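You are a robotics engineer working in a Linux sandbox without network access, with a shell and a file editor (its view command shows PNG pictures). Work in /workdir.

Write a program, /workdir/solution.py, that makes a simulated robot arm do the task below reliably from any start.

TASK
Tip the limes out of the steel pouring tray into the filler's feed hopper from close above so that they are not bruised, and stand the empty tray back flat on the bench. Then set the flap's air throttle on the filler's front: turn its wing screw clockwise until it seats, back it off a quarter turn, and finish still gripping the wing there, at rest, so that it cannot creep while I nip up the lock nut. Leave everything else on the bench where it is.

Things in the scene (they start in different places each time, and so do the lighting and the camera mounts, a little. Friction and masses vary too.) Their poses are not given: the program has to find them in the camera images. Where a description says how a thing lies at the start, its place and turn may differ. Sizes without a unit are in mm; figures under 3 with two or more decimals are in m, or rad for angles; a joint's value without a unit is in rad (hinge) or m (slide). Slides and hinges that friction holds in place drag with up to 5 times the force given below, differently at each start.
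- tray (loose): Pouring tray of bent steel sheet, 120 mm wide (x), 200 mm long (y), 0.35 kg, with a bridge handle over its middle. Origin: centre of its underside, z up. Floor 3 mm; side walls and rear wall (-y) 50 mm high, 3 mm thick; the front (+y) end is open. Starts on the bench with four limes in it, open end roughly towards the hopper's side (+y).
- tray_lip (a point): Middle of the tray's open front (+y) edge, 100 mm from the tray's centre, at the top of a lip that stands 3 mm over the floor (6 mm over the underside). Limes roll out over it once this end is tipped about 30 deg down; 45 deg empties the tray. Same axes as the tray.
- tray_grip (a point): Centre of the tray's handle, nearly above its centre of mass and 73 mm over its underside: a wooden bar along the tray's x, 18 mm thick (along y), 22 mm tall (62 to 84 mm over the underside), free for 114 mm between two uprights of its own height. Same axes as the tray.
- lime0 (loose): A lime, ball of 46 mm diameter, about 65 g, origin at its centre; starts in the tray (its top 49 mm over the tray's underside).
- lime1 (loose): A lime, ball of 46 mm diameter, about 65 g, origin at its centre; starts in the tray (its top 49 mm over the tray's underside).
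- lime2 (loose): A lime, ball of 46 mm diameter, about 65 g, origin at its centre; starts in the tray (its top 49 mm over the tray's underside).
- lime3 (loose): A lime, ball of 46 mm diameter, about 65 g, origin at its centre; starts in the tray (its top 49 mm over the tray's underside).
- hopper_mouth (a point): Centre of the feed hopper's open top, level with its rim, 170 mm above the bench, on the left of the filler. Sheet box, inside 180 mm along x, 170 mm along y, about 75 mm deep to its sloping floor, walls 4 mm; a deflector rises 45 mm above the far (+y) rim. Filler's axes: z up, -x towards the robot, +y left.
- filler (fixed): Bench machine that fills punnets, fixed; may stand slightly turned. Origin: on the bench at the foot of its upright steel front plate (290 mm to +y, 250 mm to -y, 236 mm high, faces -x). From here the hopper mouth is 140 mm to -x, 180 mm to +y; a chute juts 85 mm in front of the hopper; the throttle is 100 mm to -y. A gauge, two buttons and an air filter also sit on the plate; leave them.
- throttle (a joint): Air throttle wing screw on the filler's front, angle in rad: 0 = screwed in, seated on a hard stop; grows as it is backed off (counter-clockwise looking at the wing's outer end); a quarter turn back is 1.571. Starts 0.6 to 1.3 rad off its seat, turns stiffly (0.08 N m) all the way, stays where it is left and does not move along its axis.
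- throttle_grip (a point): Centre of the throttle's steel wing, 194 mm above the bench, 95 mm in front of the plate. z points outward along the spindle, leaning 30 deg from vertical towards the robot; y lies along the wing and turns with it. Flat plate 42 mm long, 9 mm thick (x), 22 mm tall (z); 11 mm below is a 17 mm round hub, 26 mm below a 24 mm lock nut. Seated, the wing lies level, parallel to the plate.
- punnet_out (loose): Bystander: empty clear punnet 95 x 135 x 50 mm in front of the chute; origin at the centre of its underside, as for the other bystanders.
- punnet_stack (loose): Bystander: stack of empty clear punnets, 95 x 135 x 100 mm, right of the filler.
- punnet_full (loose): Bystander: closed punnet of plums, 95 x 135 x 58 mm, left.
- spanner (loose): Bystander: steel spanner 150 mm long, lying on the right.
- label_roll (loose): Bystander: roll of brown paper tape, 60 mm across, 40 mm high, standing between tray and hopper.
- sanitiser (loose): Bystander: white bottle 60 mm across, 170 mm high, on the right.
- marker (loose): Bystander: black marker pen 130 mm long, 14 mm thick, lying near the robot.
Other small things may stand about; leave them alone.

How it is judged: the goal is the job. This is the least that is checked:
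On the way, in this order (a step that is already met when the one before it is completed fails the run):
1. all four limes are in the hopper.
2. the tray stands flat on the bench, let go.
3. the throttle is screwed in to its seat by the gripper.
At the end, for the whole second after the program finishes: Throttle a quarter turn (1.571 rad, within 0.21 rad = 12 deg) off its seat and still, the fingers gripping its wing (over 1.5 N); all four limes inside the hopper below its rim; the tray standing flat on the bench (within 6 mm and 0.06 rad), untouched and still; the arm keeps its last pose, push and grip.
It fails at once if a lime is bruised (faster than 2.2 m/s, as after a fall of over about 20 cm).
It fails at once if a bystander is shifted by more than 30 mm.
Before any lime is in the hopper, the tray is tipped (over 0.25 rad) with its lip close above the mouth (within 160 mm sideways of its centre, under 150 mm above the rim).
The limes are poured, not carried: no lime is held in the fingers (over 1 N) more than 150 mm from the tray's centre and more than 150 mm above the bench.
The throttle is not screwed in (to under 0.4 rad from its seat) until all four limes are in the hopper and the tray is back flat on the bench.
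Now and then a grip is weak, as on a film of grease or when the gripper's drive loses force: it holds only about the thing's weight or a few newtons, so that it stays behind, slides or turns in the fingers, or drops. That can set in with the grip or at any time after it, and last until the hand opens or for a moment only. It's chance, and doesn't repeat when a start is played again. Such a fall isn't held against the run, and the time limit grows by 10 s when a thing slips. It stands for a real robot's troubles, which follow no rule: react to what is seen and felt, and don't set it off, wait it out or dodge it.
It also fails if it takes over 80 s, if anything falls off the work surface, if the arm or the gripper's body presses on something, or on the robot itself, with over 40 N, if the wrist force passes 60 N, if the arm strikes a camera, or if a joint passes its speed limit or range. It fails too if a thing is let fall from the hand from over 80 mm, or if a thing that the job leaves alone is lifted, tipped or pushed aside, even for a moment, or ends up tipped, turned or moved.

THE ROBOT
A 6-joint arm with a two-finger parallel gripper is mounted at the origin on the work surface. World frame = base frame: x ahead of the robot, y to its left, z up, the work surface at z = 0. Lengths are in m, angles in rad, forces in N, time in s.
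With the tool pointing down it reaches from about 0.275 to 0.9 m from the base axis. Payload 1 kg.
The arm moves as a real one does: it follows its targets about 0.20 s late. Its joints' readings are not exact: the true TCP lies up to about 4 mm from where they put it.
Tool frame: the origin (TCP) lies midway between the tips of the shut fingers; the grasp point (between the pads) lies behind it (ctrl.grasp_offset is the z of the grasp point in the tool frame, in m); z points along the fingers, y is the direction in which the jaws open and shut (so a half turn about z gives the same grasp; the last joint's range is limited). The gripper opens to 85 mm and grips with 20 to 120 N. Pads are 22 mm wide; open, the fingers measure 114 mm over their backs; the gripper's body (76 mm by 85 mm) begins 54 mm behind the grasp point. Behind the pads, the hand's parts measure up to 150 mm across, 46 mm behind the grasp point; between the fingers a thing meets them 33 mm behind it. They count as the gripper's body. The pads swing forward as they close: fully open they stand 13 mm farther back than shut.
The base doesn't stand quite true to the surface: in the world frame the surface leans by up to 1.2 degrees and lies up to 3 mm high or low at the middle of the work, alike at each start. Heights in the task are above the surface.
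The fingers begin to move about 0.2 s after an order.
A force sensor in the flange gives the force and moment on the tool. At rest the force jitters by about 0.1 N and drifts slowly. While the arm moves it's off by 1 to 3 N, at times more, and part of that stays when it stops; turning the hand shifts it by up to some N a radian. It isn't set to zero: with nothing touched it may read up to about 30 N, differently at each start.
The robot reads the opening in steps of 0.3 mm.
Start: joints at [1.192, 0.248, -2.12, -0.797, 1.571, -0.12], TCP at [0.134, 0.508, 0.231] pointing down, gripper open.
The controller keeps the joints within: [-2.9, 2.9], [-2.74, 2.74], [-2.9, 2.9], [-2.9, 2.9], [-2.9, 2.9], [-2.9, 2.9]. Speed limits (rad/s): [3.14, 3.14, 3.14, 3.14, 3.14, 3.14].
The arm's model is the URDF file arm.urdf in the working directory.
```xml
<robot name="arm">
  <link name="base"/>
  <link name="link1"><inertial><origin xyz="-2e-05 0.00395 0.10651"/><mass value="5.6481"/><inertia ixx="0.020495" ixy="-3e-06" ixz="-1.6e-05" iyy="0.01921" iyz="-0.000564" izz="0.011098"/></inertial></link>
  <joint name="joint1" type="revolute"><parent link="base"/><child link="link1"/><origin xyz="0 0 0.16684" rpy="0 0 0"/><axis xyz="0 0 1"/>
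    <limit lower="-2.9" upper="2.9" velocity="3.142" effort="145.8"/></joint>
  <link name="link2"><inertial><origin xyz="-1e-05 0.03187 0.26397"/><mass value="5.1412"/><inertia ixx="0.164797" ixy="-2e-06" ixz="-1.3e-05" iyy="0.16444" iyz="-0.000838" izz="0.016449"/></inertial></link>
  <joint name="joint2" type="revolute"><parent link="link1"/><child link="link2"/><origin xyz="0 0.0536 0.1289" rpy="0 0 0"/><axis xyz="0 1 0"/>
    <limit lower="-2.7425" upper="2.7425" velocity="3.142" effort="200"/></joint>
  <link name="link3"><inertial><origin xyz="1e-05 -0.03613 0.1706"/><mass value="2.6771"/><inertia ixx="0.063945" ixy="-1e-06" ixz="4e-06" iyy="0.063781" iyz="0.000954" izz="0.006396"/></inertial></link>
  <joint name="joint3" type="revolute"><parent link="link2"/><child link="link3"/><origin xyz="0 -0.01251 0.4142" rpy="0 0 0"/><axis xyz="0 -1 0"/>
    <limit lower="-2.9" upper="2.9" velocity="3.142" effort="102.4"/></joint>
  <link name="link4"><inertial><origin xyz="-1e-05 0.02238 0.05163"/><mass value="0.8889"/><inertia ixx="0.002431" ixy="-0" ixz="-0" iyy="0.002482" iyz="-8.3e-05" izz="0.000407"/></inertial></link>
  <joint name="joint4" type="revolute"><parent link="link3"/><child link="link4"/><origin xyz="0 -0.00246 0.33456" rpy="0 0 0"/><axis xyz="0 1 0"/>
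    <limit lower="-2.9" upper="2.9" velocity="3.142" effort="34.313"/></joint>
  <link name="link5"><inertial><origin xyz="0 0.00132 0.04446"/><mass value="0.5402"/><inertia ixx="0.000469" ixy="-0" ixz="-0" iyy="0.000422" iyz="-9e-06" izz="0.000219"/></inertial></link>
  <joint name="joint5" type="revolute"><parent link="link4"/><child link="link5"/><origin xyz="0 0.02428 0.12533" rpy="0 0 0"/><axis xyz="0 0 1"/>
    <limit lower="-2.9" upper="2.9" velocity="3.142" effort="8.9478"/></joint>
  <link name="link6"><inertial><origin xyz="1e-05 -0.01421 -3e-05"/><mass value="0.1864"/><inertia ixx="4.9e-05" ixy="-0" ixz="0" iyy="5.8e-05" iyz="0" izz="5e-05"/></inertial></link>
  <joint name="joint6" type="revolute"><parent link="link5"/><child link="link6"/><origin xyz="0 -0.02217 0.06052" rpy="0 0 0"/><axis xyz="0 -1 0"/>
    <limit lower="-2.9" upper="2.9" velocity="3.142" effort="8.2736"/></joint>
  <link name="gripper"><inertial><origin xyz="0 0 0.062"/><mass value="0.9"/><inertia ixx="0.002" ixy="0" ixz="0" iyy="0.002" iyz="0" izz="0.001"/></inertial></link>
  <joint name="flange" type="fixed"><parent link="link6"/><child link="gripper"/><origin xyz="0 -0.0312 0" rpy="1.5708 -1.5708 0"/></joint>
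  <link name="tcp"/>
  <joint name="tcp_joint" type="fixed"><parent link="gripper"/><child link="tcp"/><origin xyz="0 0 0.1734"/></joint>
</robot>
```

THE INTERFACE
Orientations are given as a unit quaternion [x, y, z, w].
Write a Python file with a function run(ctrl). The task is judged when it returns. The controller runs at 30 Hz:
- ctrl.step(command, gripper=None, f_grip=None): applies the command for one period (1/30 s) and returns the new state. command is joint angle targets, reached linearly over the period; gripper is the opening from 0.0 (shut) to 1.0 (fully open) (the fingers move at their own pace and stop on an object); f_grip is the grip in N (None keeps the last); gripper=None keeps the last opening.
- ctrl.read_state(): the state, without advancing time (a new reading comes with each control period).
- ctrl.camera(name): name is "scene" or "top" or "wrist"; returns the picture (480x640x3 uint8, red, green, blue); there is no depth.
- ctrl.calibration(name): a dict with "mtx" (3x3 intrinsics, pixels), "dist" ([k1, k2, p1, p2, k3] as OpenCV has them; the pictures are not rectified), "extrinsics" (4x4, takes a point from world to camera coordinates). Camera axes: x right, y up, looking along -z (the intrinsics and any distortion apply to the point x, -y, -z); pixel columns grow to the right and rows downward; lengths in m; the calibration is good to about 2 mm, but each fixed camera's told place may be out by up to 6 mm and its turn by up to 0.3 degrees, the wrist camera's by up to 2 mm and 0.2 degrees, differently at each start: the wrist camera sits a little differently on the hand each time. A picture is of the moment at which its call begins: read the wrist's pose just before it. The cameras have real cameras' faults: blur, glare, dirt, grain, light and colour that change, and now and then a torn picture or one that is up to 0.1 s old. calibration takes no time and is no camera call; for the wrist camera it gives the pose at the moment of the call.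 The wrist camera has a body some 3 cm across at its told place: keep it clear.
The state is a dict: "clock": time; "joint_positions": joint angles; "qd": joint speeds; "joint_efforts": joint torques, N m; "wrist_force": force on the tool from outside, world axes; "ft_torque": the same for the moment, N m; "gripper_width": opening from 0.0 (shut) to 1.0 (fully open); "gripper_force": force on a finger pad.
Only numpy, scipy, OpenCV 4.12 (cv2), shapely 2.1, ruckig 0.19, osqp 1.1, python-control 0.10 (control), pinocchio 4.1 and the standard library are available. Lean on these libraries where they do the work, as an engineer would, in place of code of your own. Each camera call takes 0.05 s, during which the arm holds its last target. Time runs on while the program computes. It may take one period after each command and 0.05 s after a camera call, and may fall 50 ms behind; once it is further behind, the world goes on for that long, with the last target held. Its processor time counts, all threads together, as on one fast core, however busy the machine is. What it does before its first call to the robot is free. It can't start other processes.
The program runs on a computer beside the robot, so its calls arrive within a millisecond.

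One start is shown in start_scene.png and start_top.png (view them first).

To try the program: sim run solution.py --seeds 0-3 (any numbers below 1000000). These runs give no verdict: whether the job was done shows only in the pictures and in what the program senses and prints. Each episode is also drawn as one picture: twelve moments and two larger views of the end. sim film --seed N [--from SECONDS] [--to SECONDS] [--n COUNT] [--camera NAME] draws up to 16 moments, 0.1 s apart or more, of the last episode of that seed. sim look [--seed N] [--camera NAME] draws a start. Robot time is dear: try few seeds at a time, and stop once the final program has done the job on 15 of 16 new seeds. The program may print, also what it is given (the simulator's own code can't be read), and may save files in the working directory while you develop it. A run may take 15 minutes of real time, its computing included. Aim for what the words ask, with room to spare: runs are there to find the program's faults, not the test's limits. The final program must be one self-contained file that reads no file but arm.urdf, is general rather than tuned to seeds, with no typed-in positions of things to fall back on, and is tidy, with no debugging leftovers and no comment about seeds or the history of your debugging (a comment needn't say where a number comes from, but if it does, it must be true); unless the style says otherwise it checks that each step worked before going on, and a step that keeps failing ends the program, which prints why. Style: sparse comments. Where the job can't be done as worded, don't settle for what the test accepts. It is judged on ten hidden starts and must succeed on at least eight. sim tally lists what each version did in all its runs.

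View /workdir/start_scene.png

View /workdir/start_top.png

```bash
cd /workdir; ls -la; cat arm.urdf | head -5; sim --help; sim run --help; sim film --help; sim look --help; nproc; python3 -V
```

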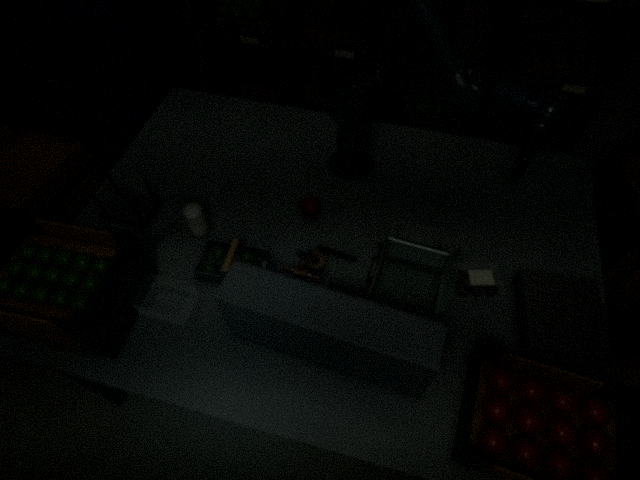

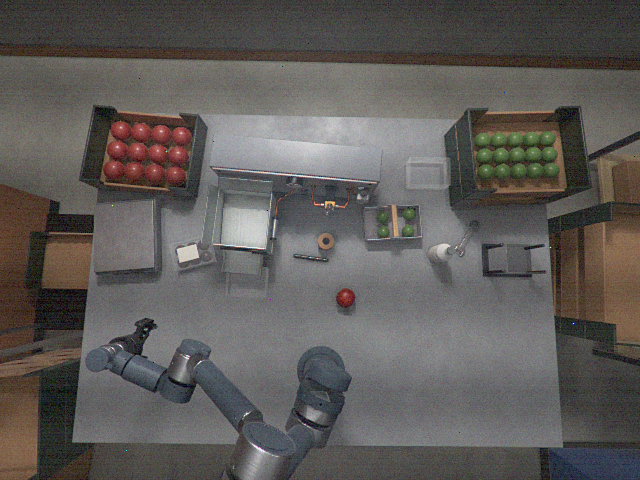

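```text
total 984
drwxr-xr-x  3 agent agent   4096 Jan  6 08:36 .
drwxr-xr-x 23 root  root    4096 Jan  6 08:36 ..
-rw-r--r--  1 agent agent   3038 Jan  1  1970 arm.urdf
drwxr-xr-x  2 agent agent   4096 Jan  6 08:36 pics
-rw-r--r--  1 agent agent 377986 Jan  1  1970 start_scene.png
-rw-r--r--  1 agent agent 607748 Jan  1  1970 start_top.png
<robot name="arm">
  <link name="base"/>
  <link name="link1"><inertial><origin xyz="-2e-05 0.00395 0.10651"/><mass value="5.6481"/><inertia ixx="0.020495" ixy="-3e-06" ixz="-1.6e-05" iyy="0.01921" iyz="-0.000564" izz="0.011098"/></inertial></link>
  <joint name="joint1" type="revolute"><parent link="base"/><child link="link1"/><origin xyz="0 0 0.16684" rpy="0 0 0"/><axis xyz="0 0 1"/>
    <limit lower="-2.9" upper="2.9" velocity="3.142" effort="145.8"/></joint>
usage: sim [-h] {run,look,film,tally} ...

positional arguments:
  {run,look,film,tally}

options:
  -h, --help            show this help message and exit
usage: sim run [-h] [--seeds SEEDS] [--film] program

positional arguments:
  program

options:
  -h, --help     show this help message and exit
  --seeds SEEDS
  --film
usage: sim film [-h] [--seed SEED] [--from START] [--to STOP] [--n N]
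                [--camera CAMERA]

options:
  -h, --help       show this help message and exit
  --seed SEED
  --from START
  --to STOP
  --n N
  --camera CAMERA
usage: sim look [-h] [--seed SEED] [--camera CAMERA]

options:
  -h, --help       show this help message and exit
  --seed SEED
  --camera CAMERA
4
Python 3.13.15
```

```bash
cd /workdir; for s in 0 1 2 3; do for c in top scene wrist; do sim look --seed $s --camera $c; done; done; ls pics; sim tally
```

```text
picture: /workdir/pics/look_1.png
picture: /workdir/pics/look_2.png
picture: /workdir/pics/look_3.png
picture: /workdir/pics/look_4.png
picture: /workdir/pics/look_5.png
picture: /workdir/pics/look_6.png
picture: /workdir/pics/look_7.png
picture: /workdir/pics/look_8.png
picture: /workdir/pics/look_9.png
picture: /workdir/pics/look_10.png
picture: /workdir/pics/look_11.png
picture: /workdir/pics/look_12.png
look_1.png
look_10.png
look_11.png
look_12.png
look_2.png
look_3.png
look_4.png
look_5.png
look_6.png
look_7.png
look_8.png
look_9.png
no runs yet
```

```bash
cd /workdir; python3 -c "
import cv2,numpy as np
im=[cv2.imread(f'pics/look_{i}.png') for i in range(1,13)]
print(im[0].shape)
cv2.imwrite('m.png',np.vstack([np.hstack(im[3*i:3*i+3]) for i in range(4)]))"
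```

View /workdir/m.png

```text
(480, 640, 3)
```

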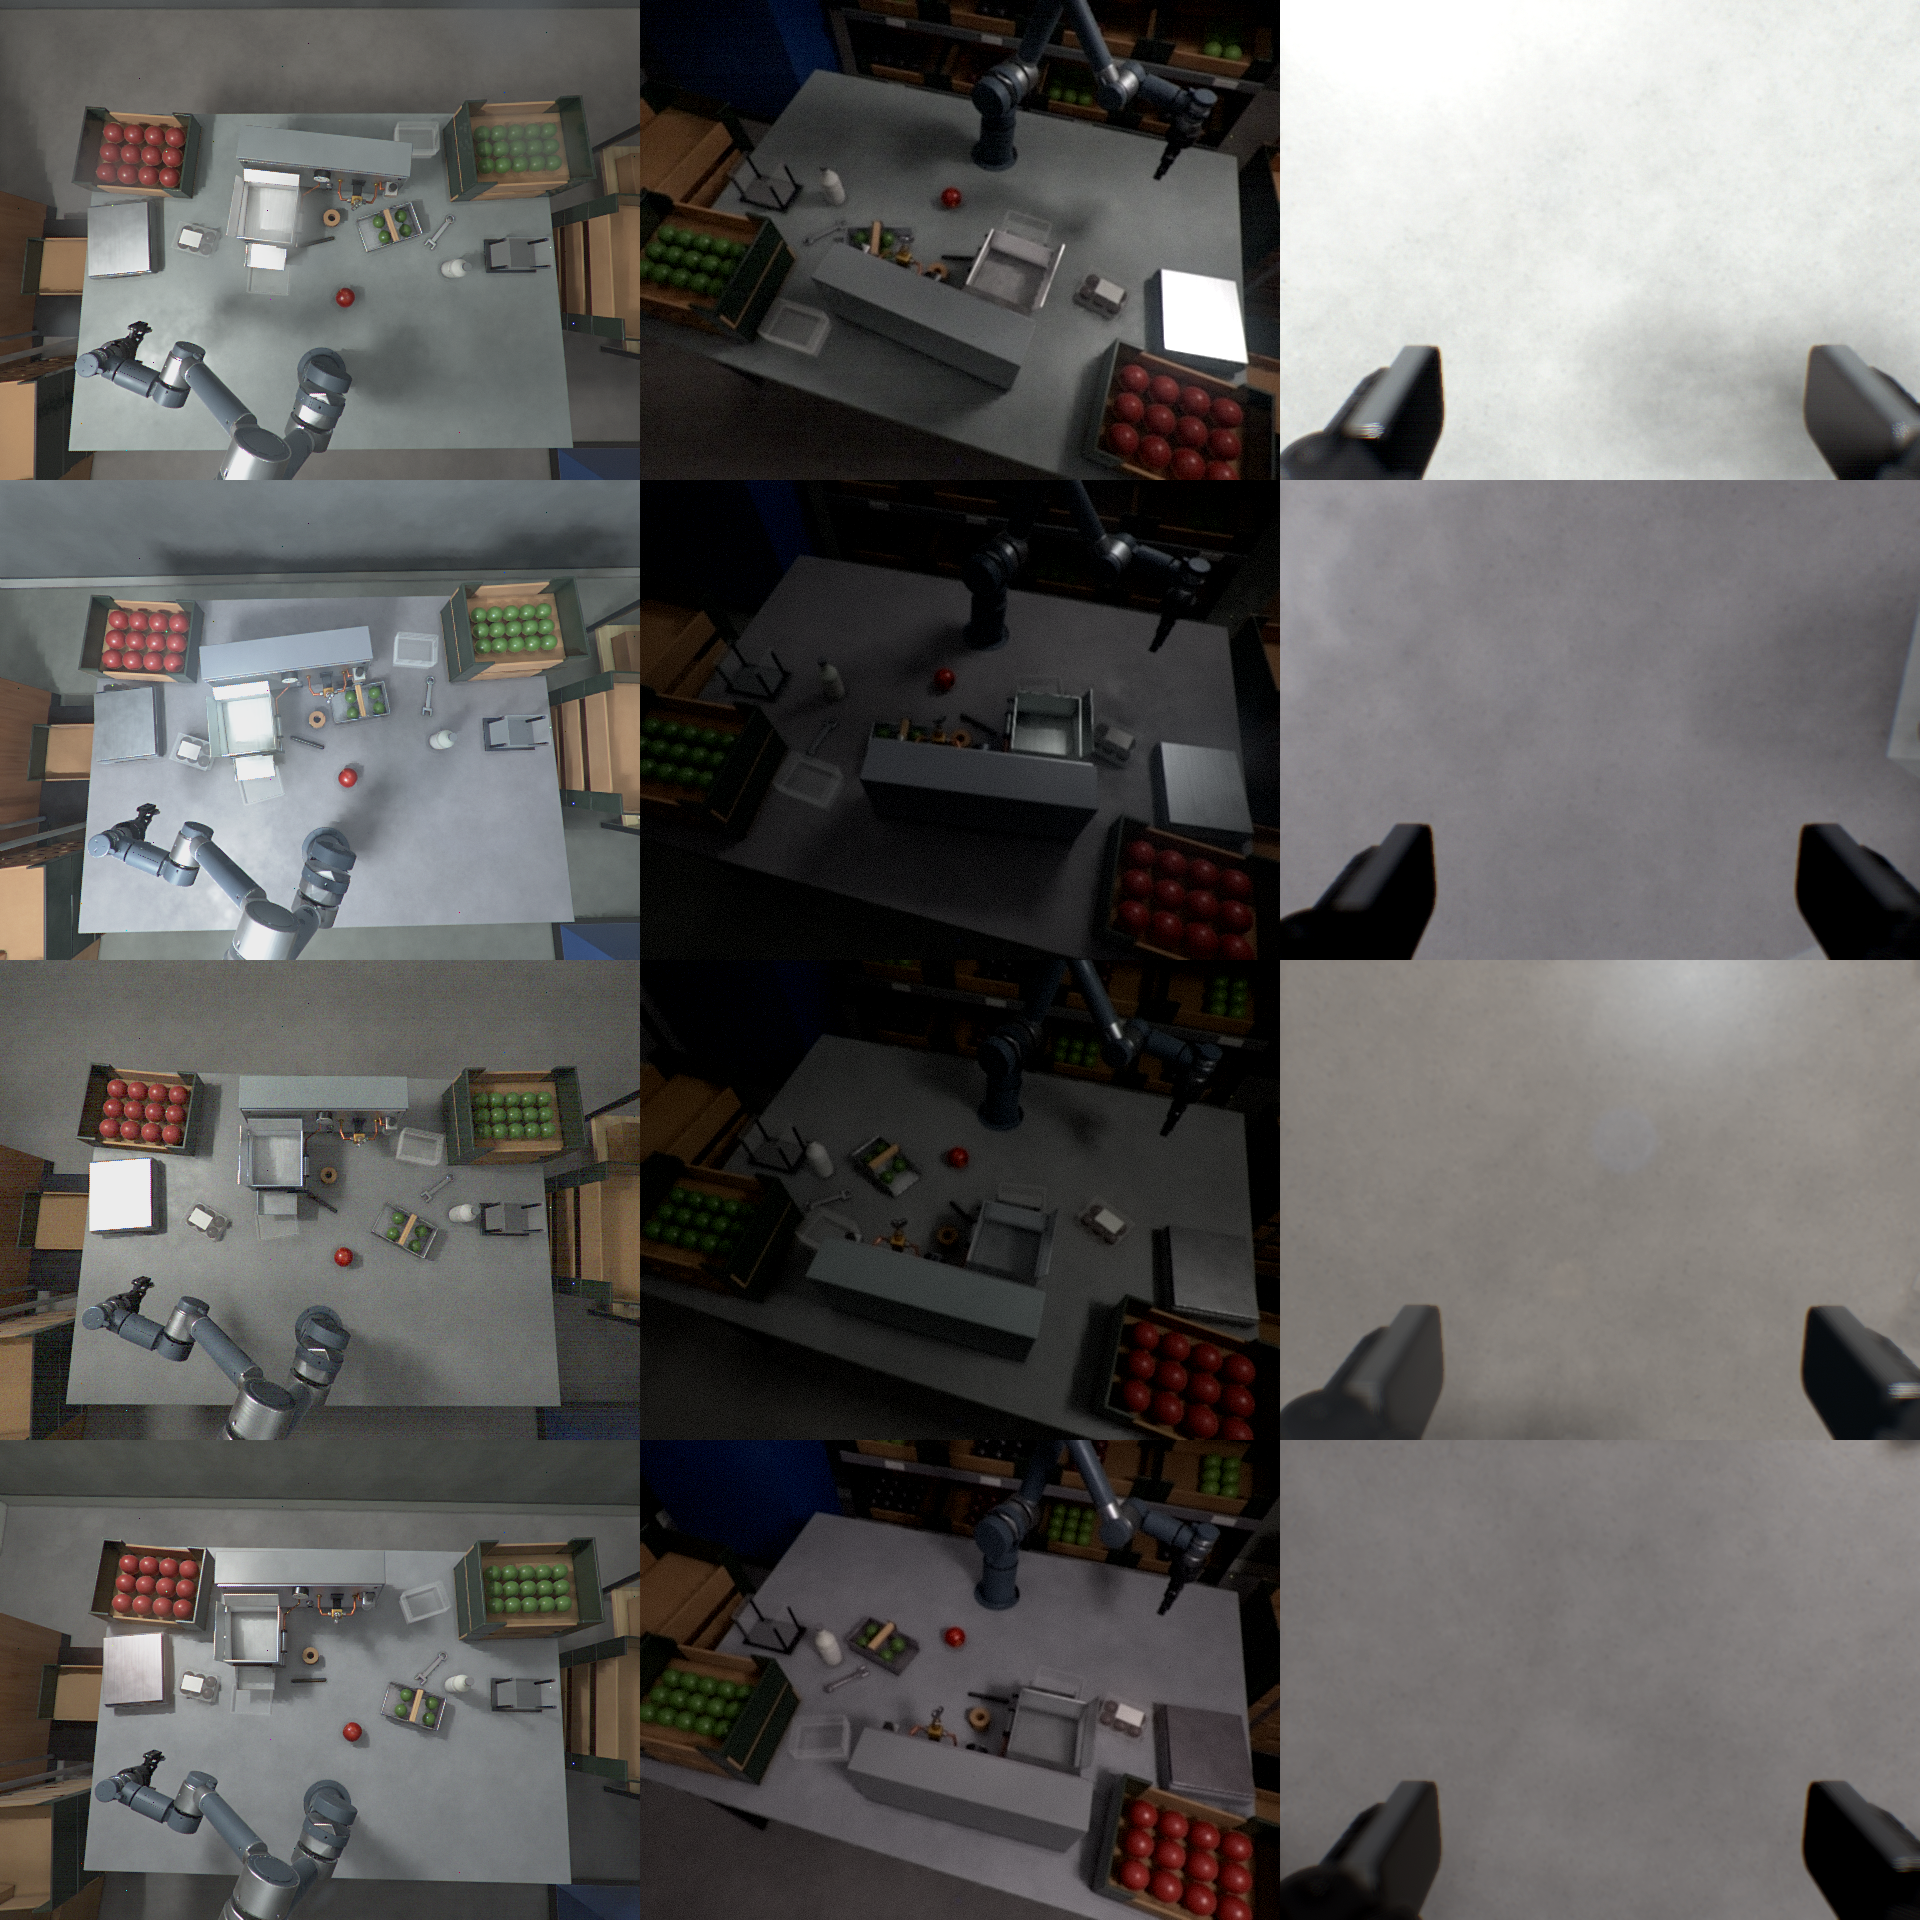

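```bash
cd /workdir; mkdir -p looks; for s in $(seq 0 23); do p=$(sim look --seed $s --camera top | awk '{print $2}'); cp $p looks/top_$s.png; done; python3 -c "
import cv2,numpy as np
im=[cv2.resize(cv2.imread(f'looks/top_{i}.png')[90:330,170:500],None,fx=1.5,fy=1.5,interpolation=cv2.INTER_CUBIC) for i in range(4,24)]
cv2.imwrite('m.png',np.vstack([np.hstack(im[4*i:4*i+4]) for i in range(5)]))"
```

View /workdir/m.png

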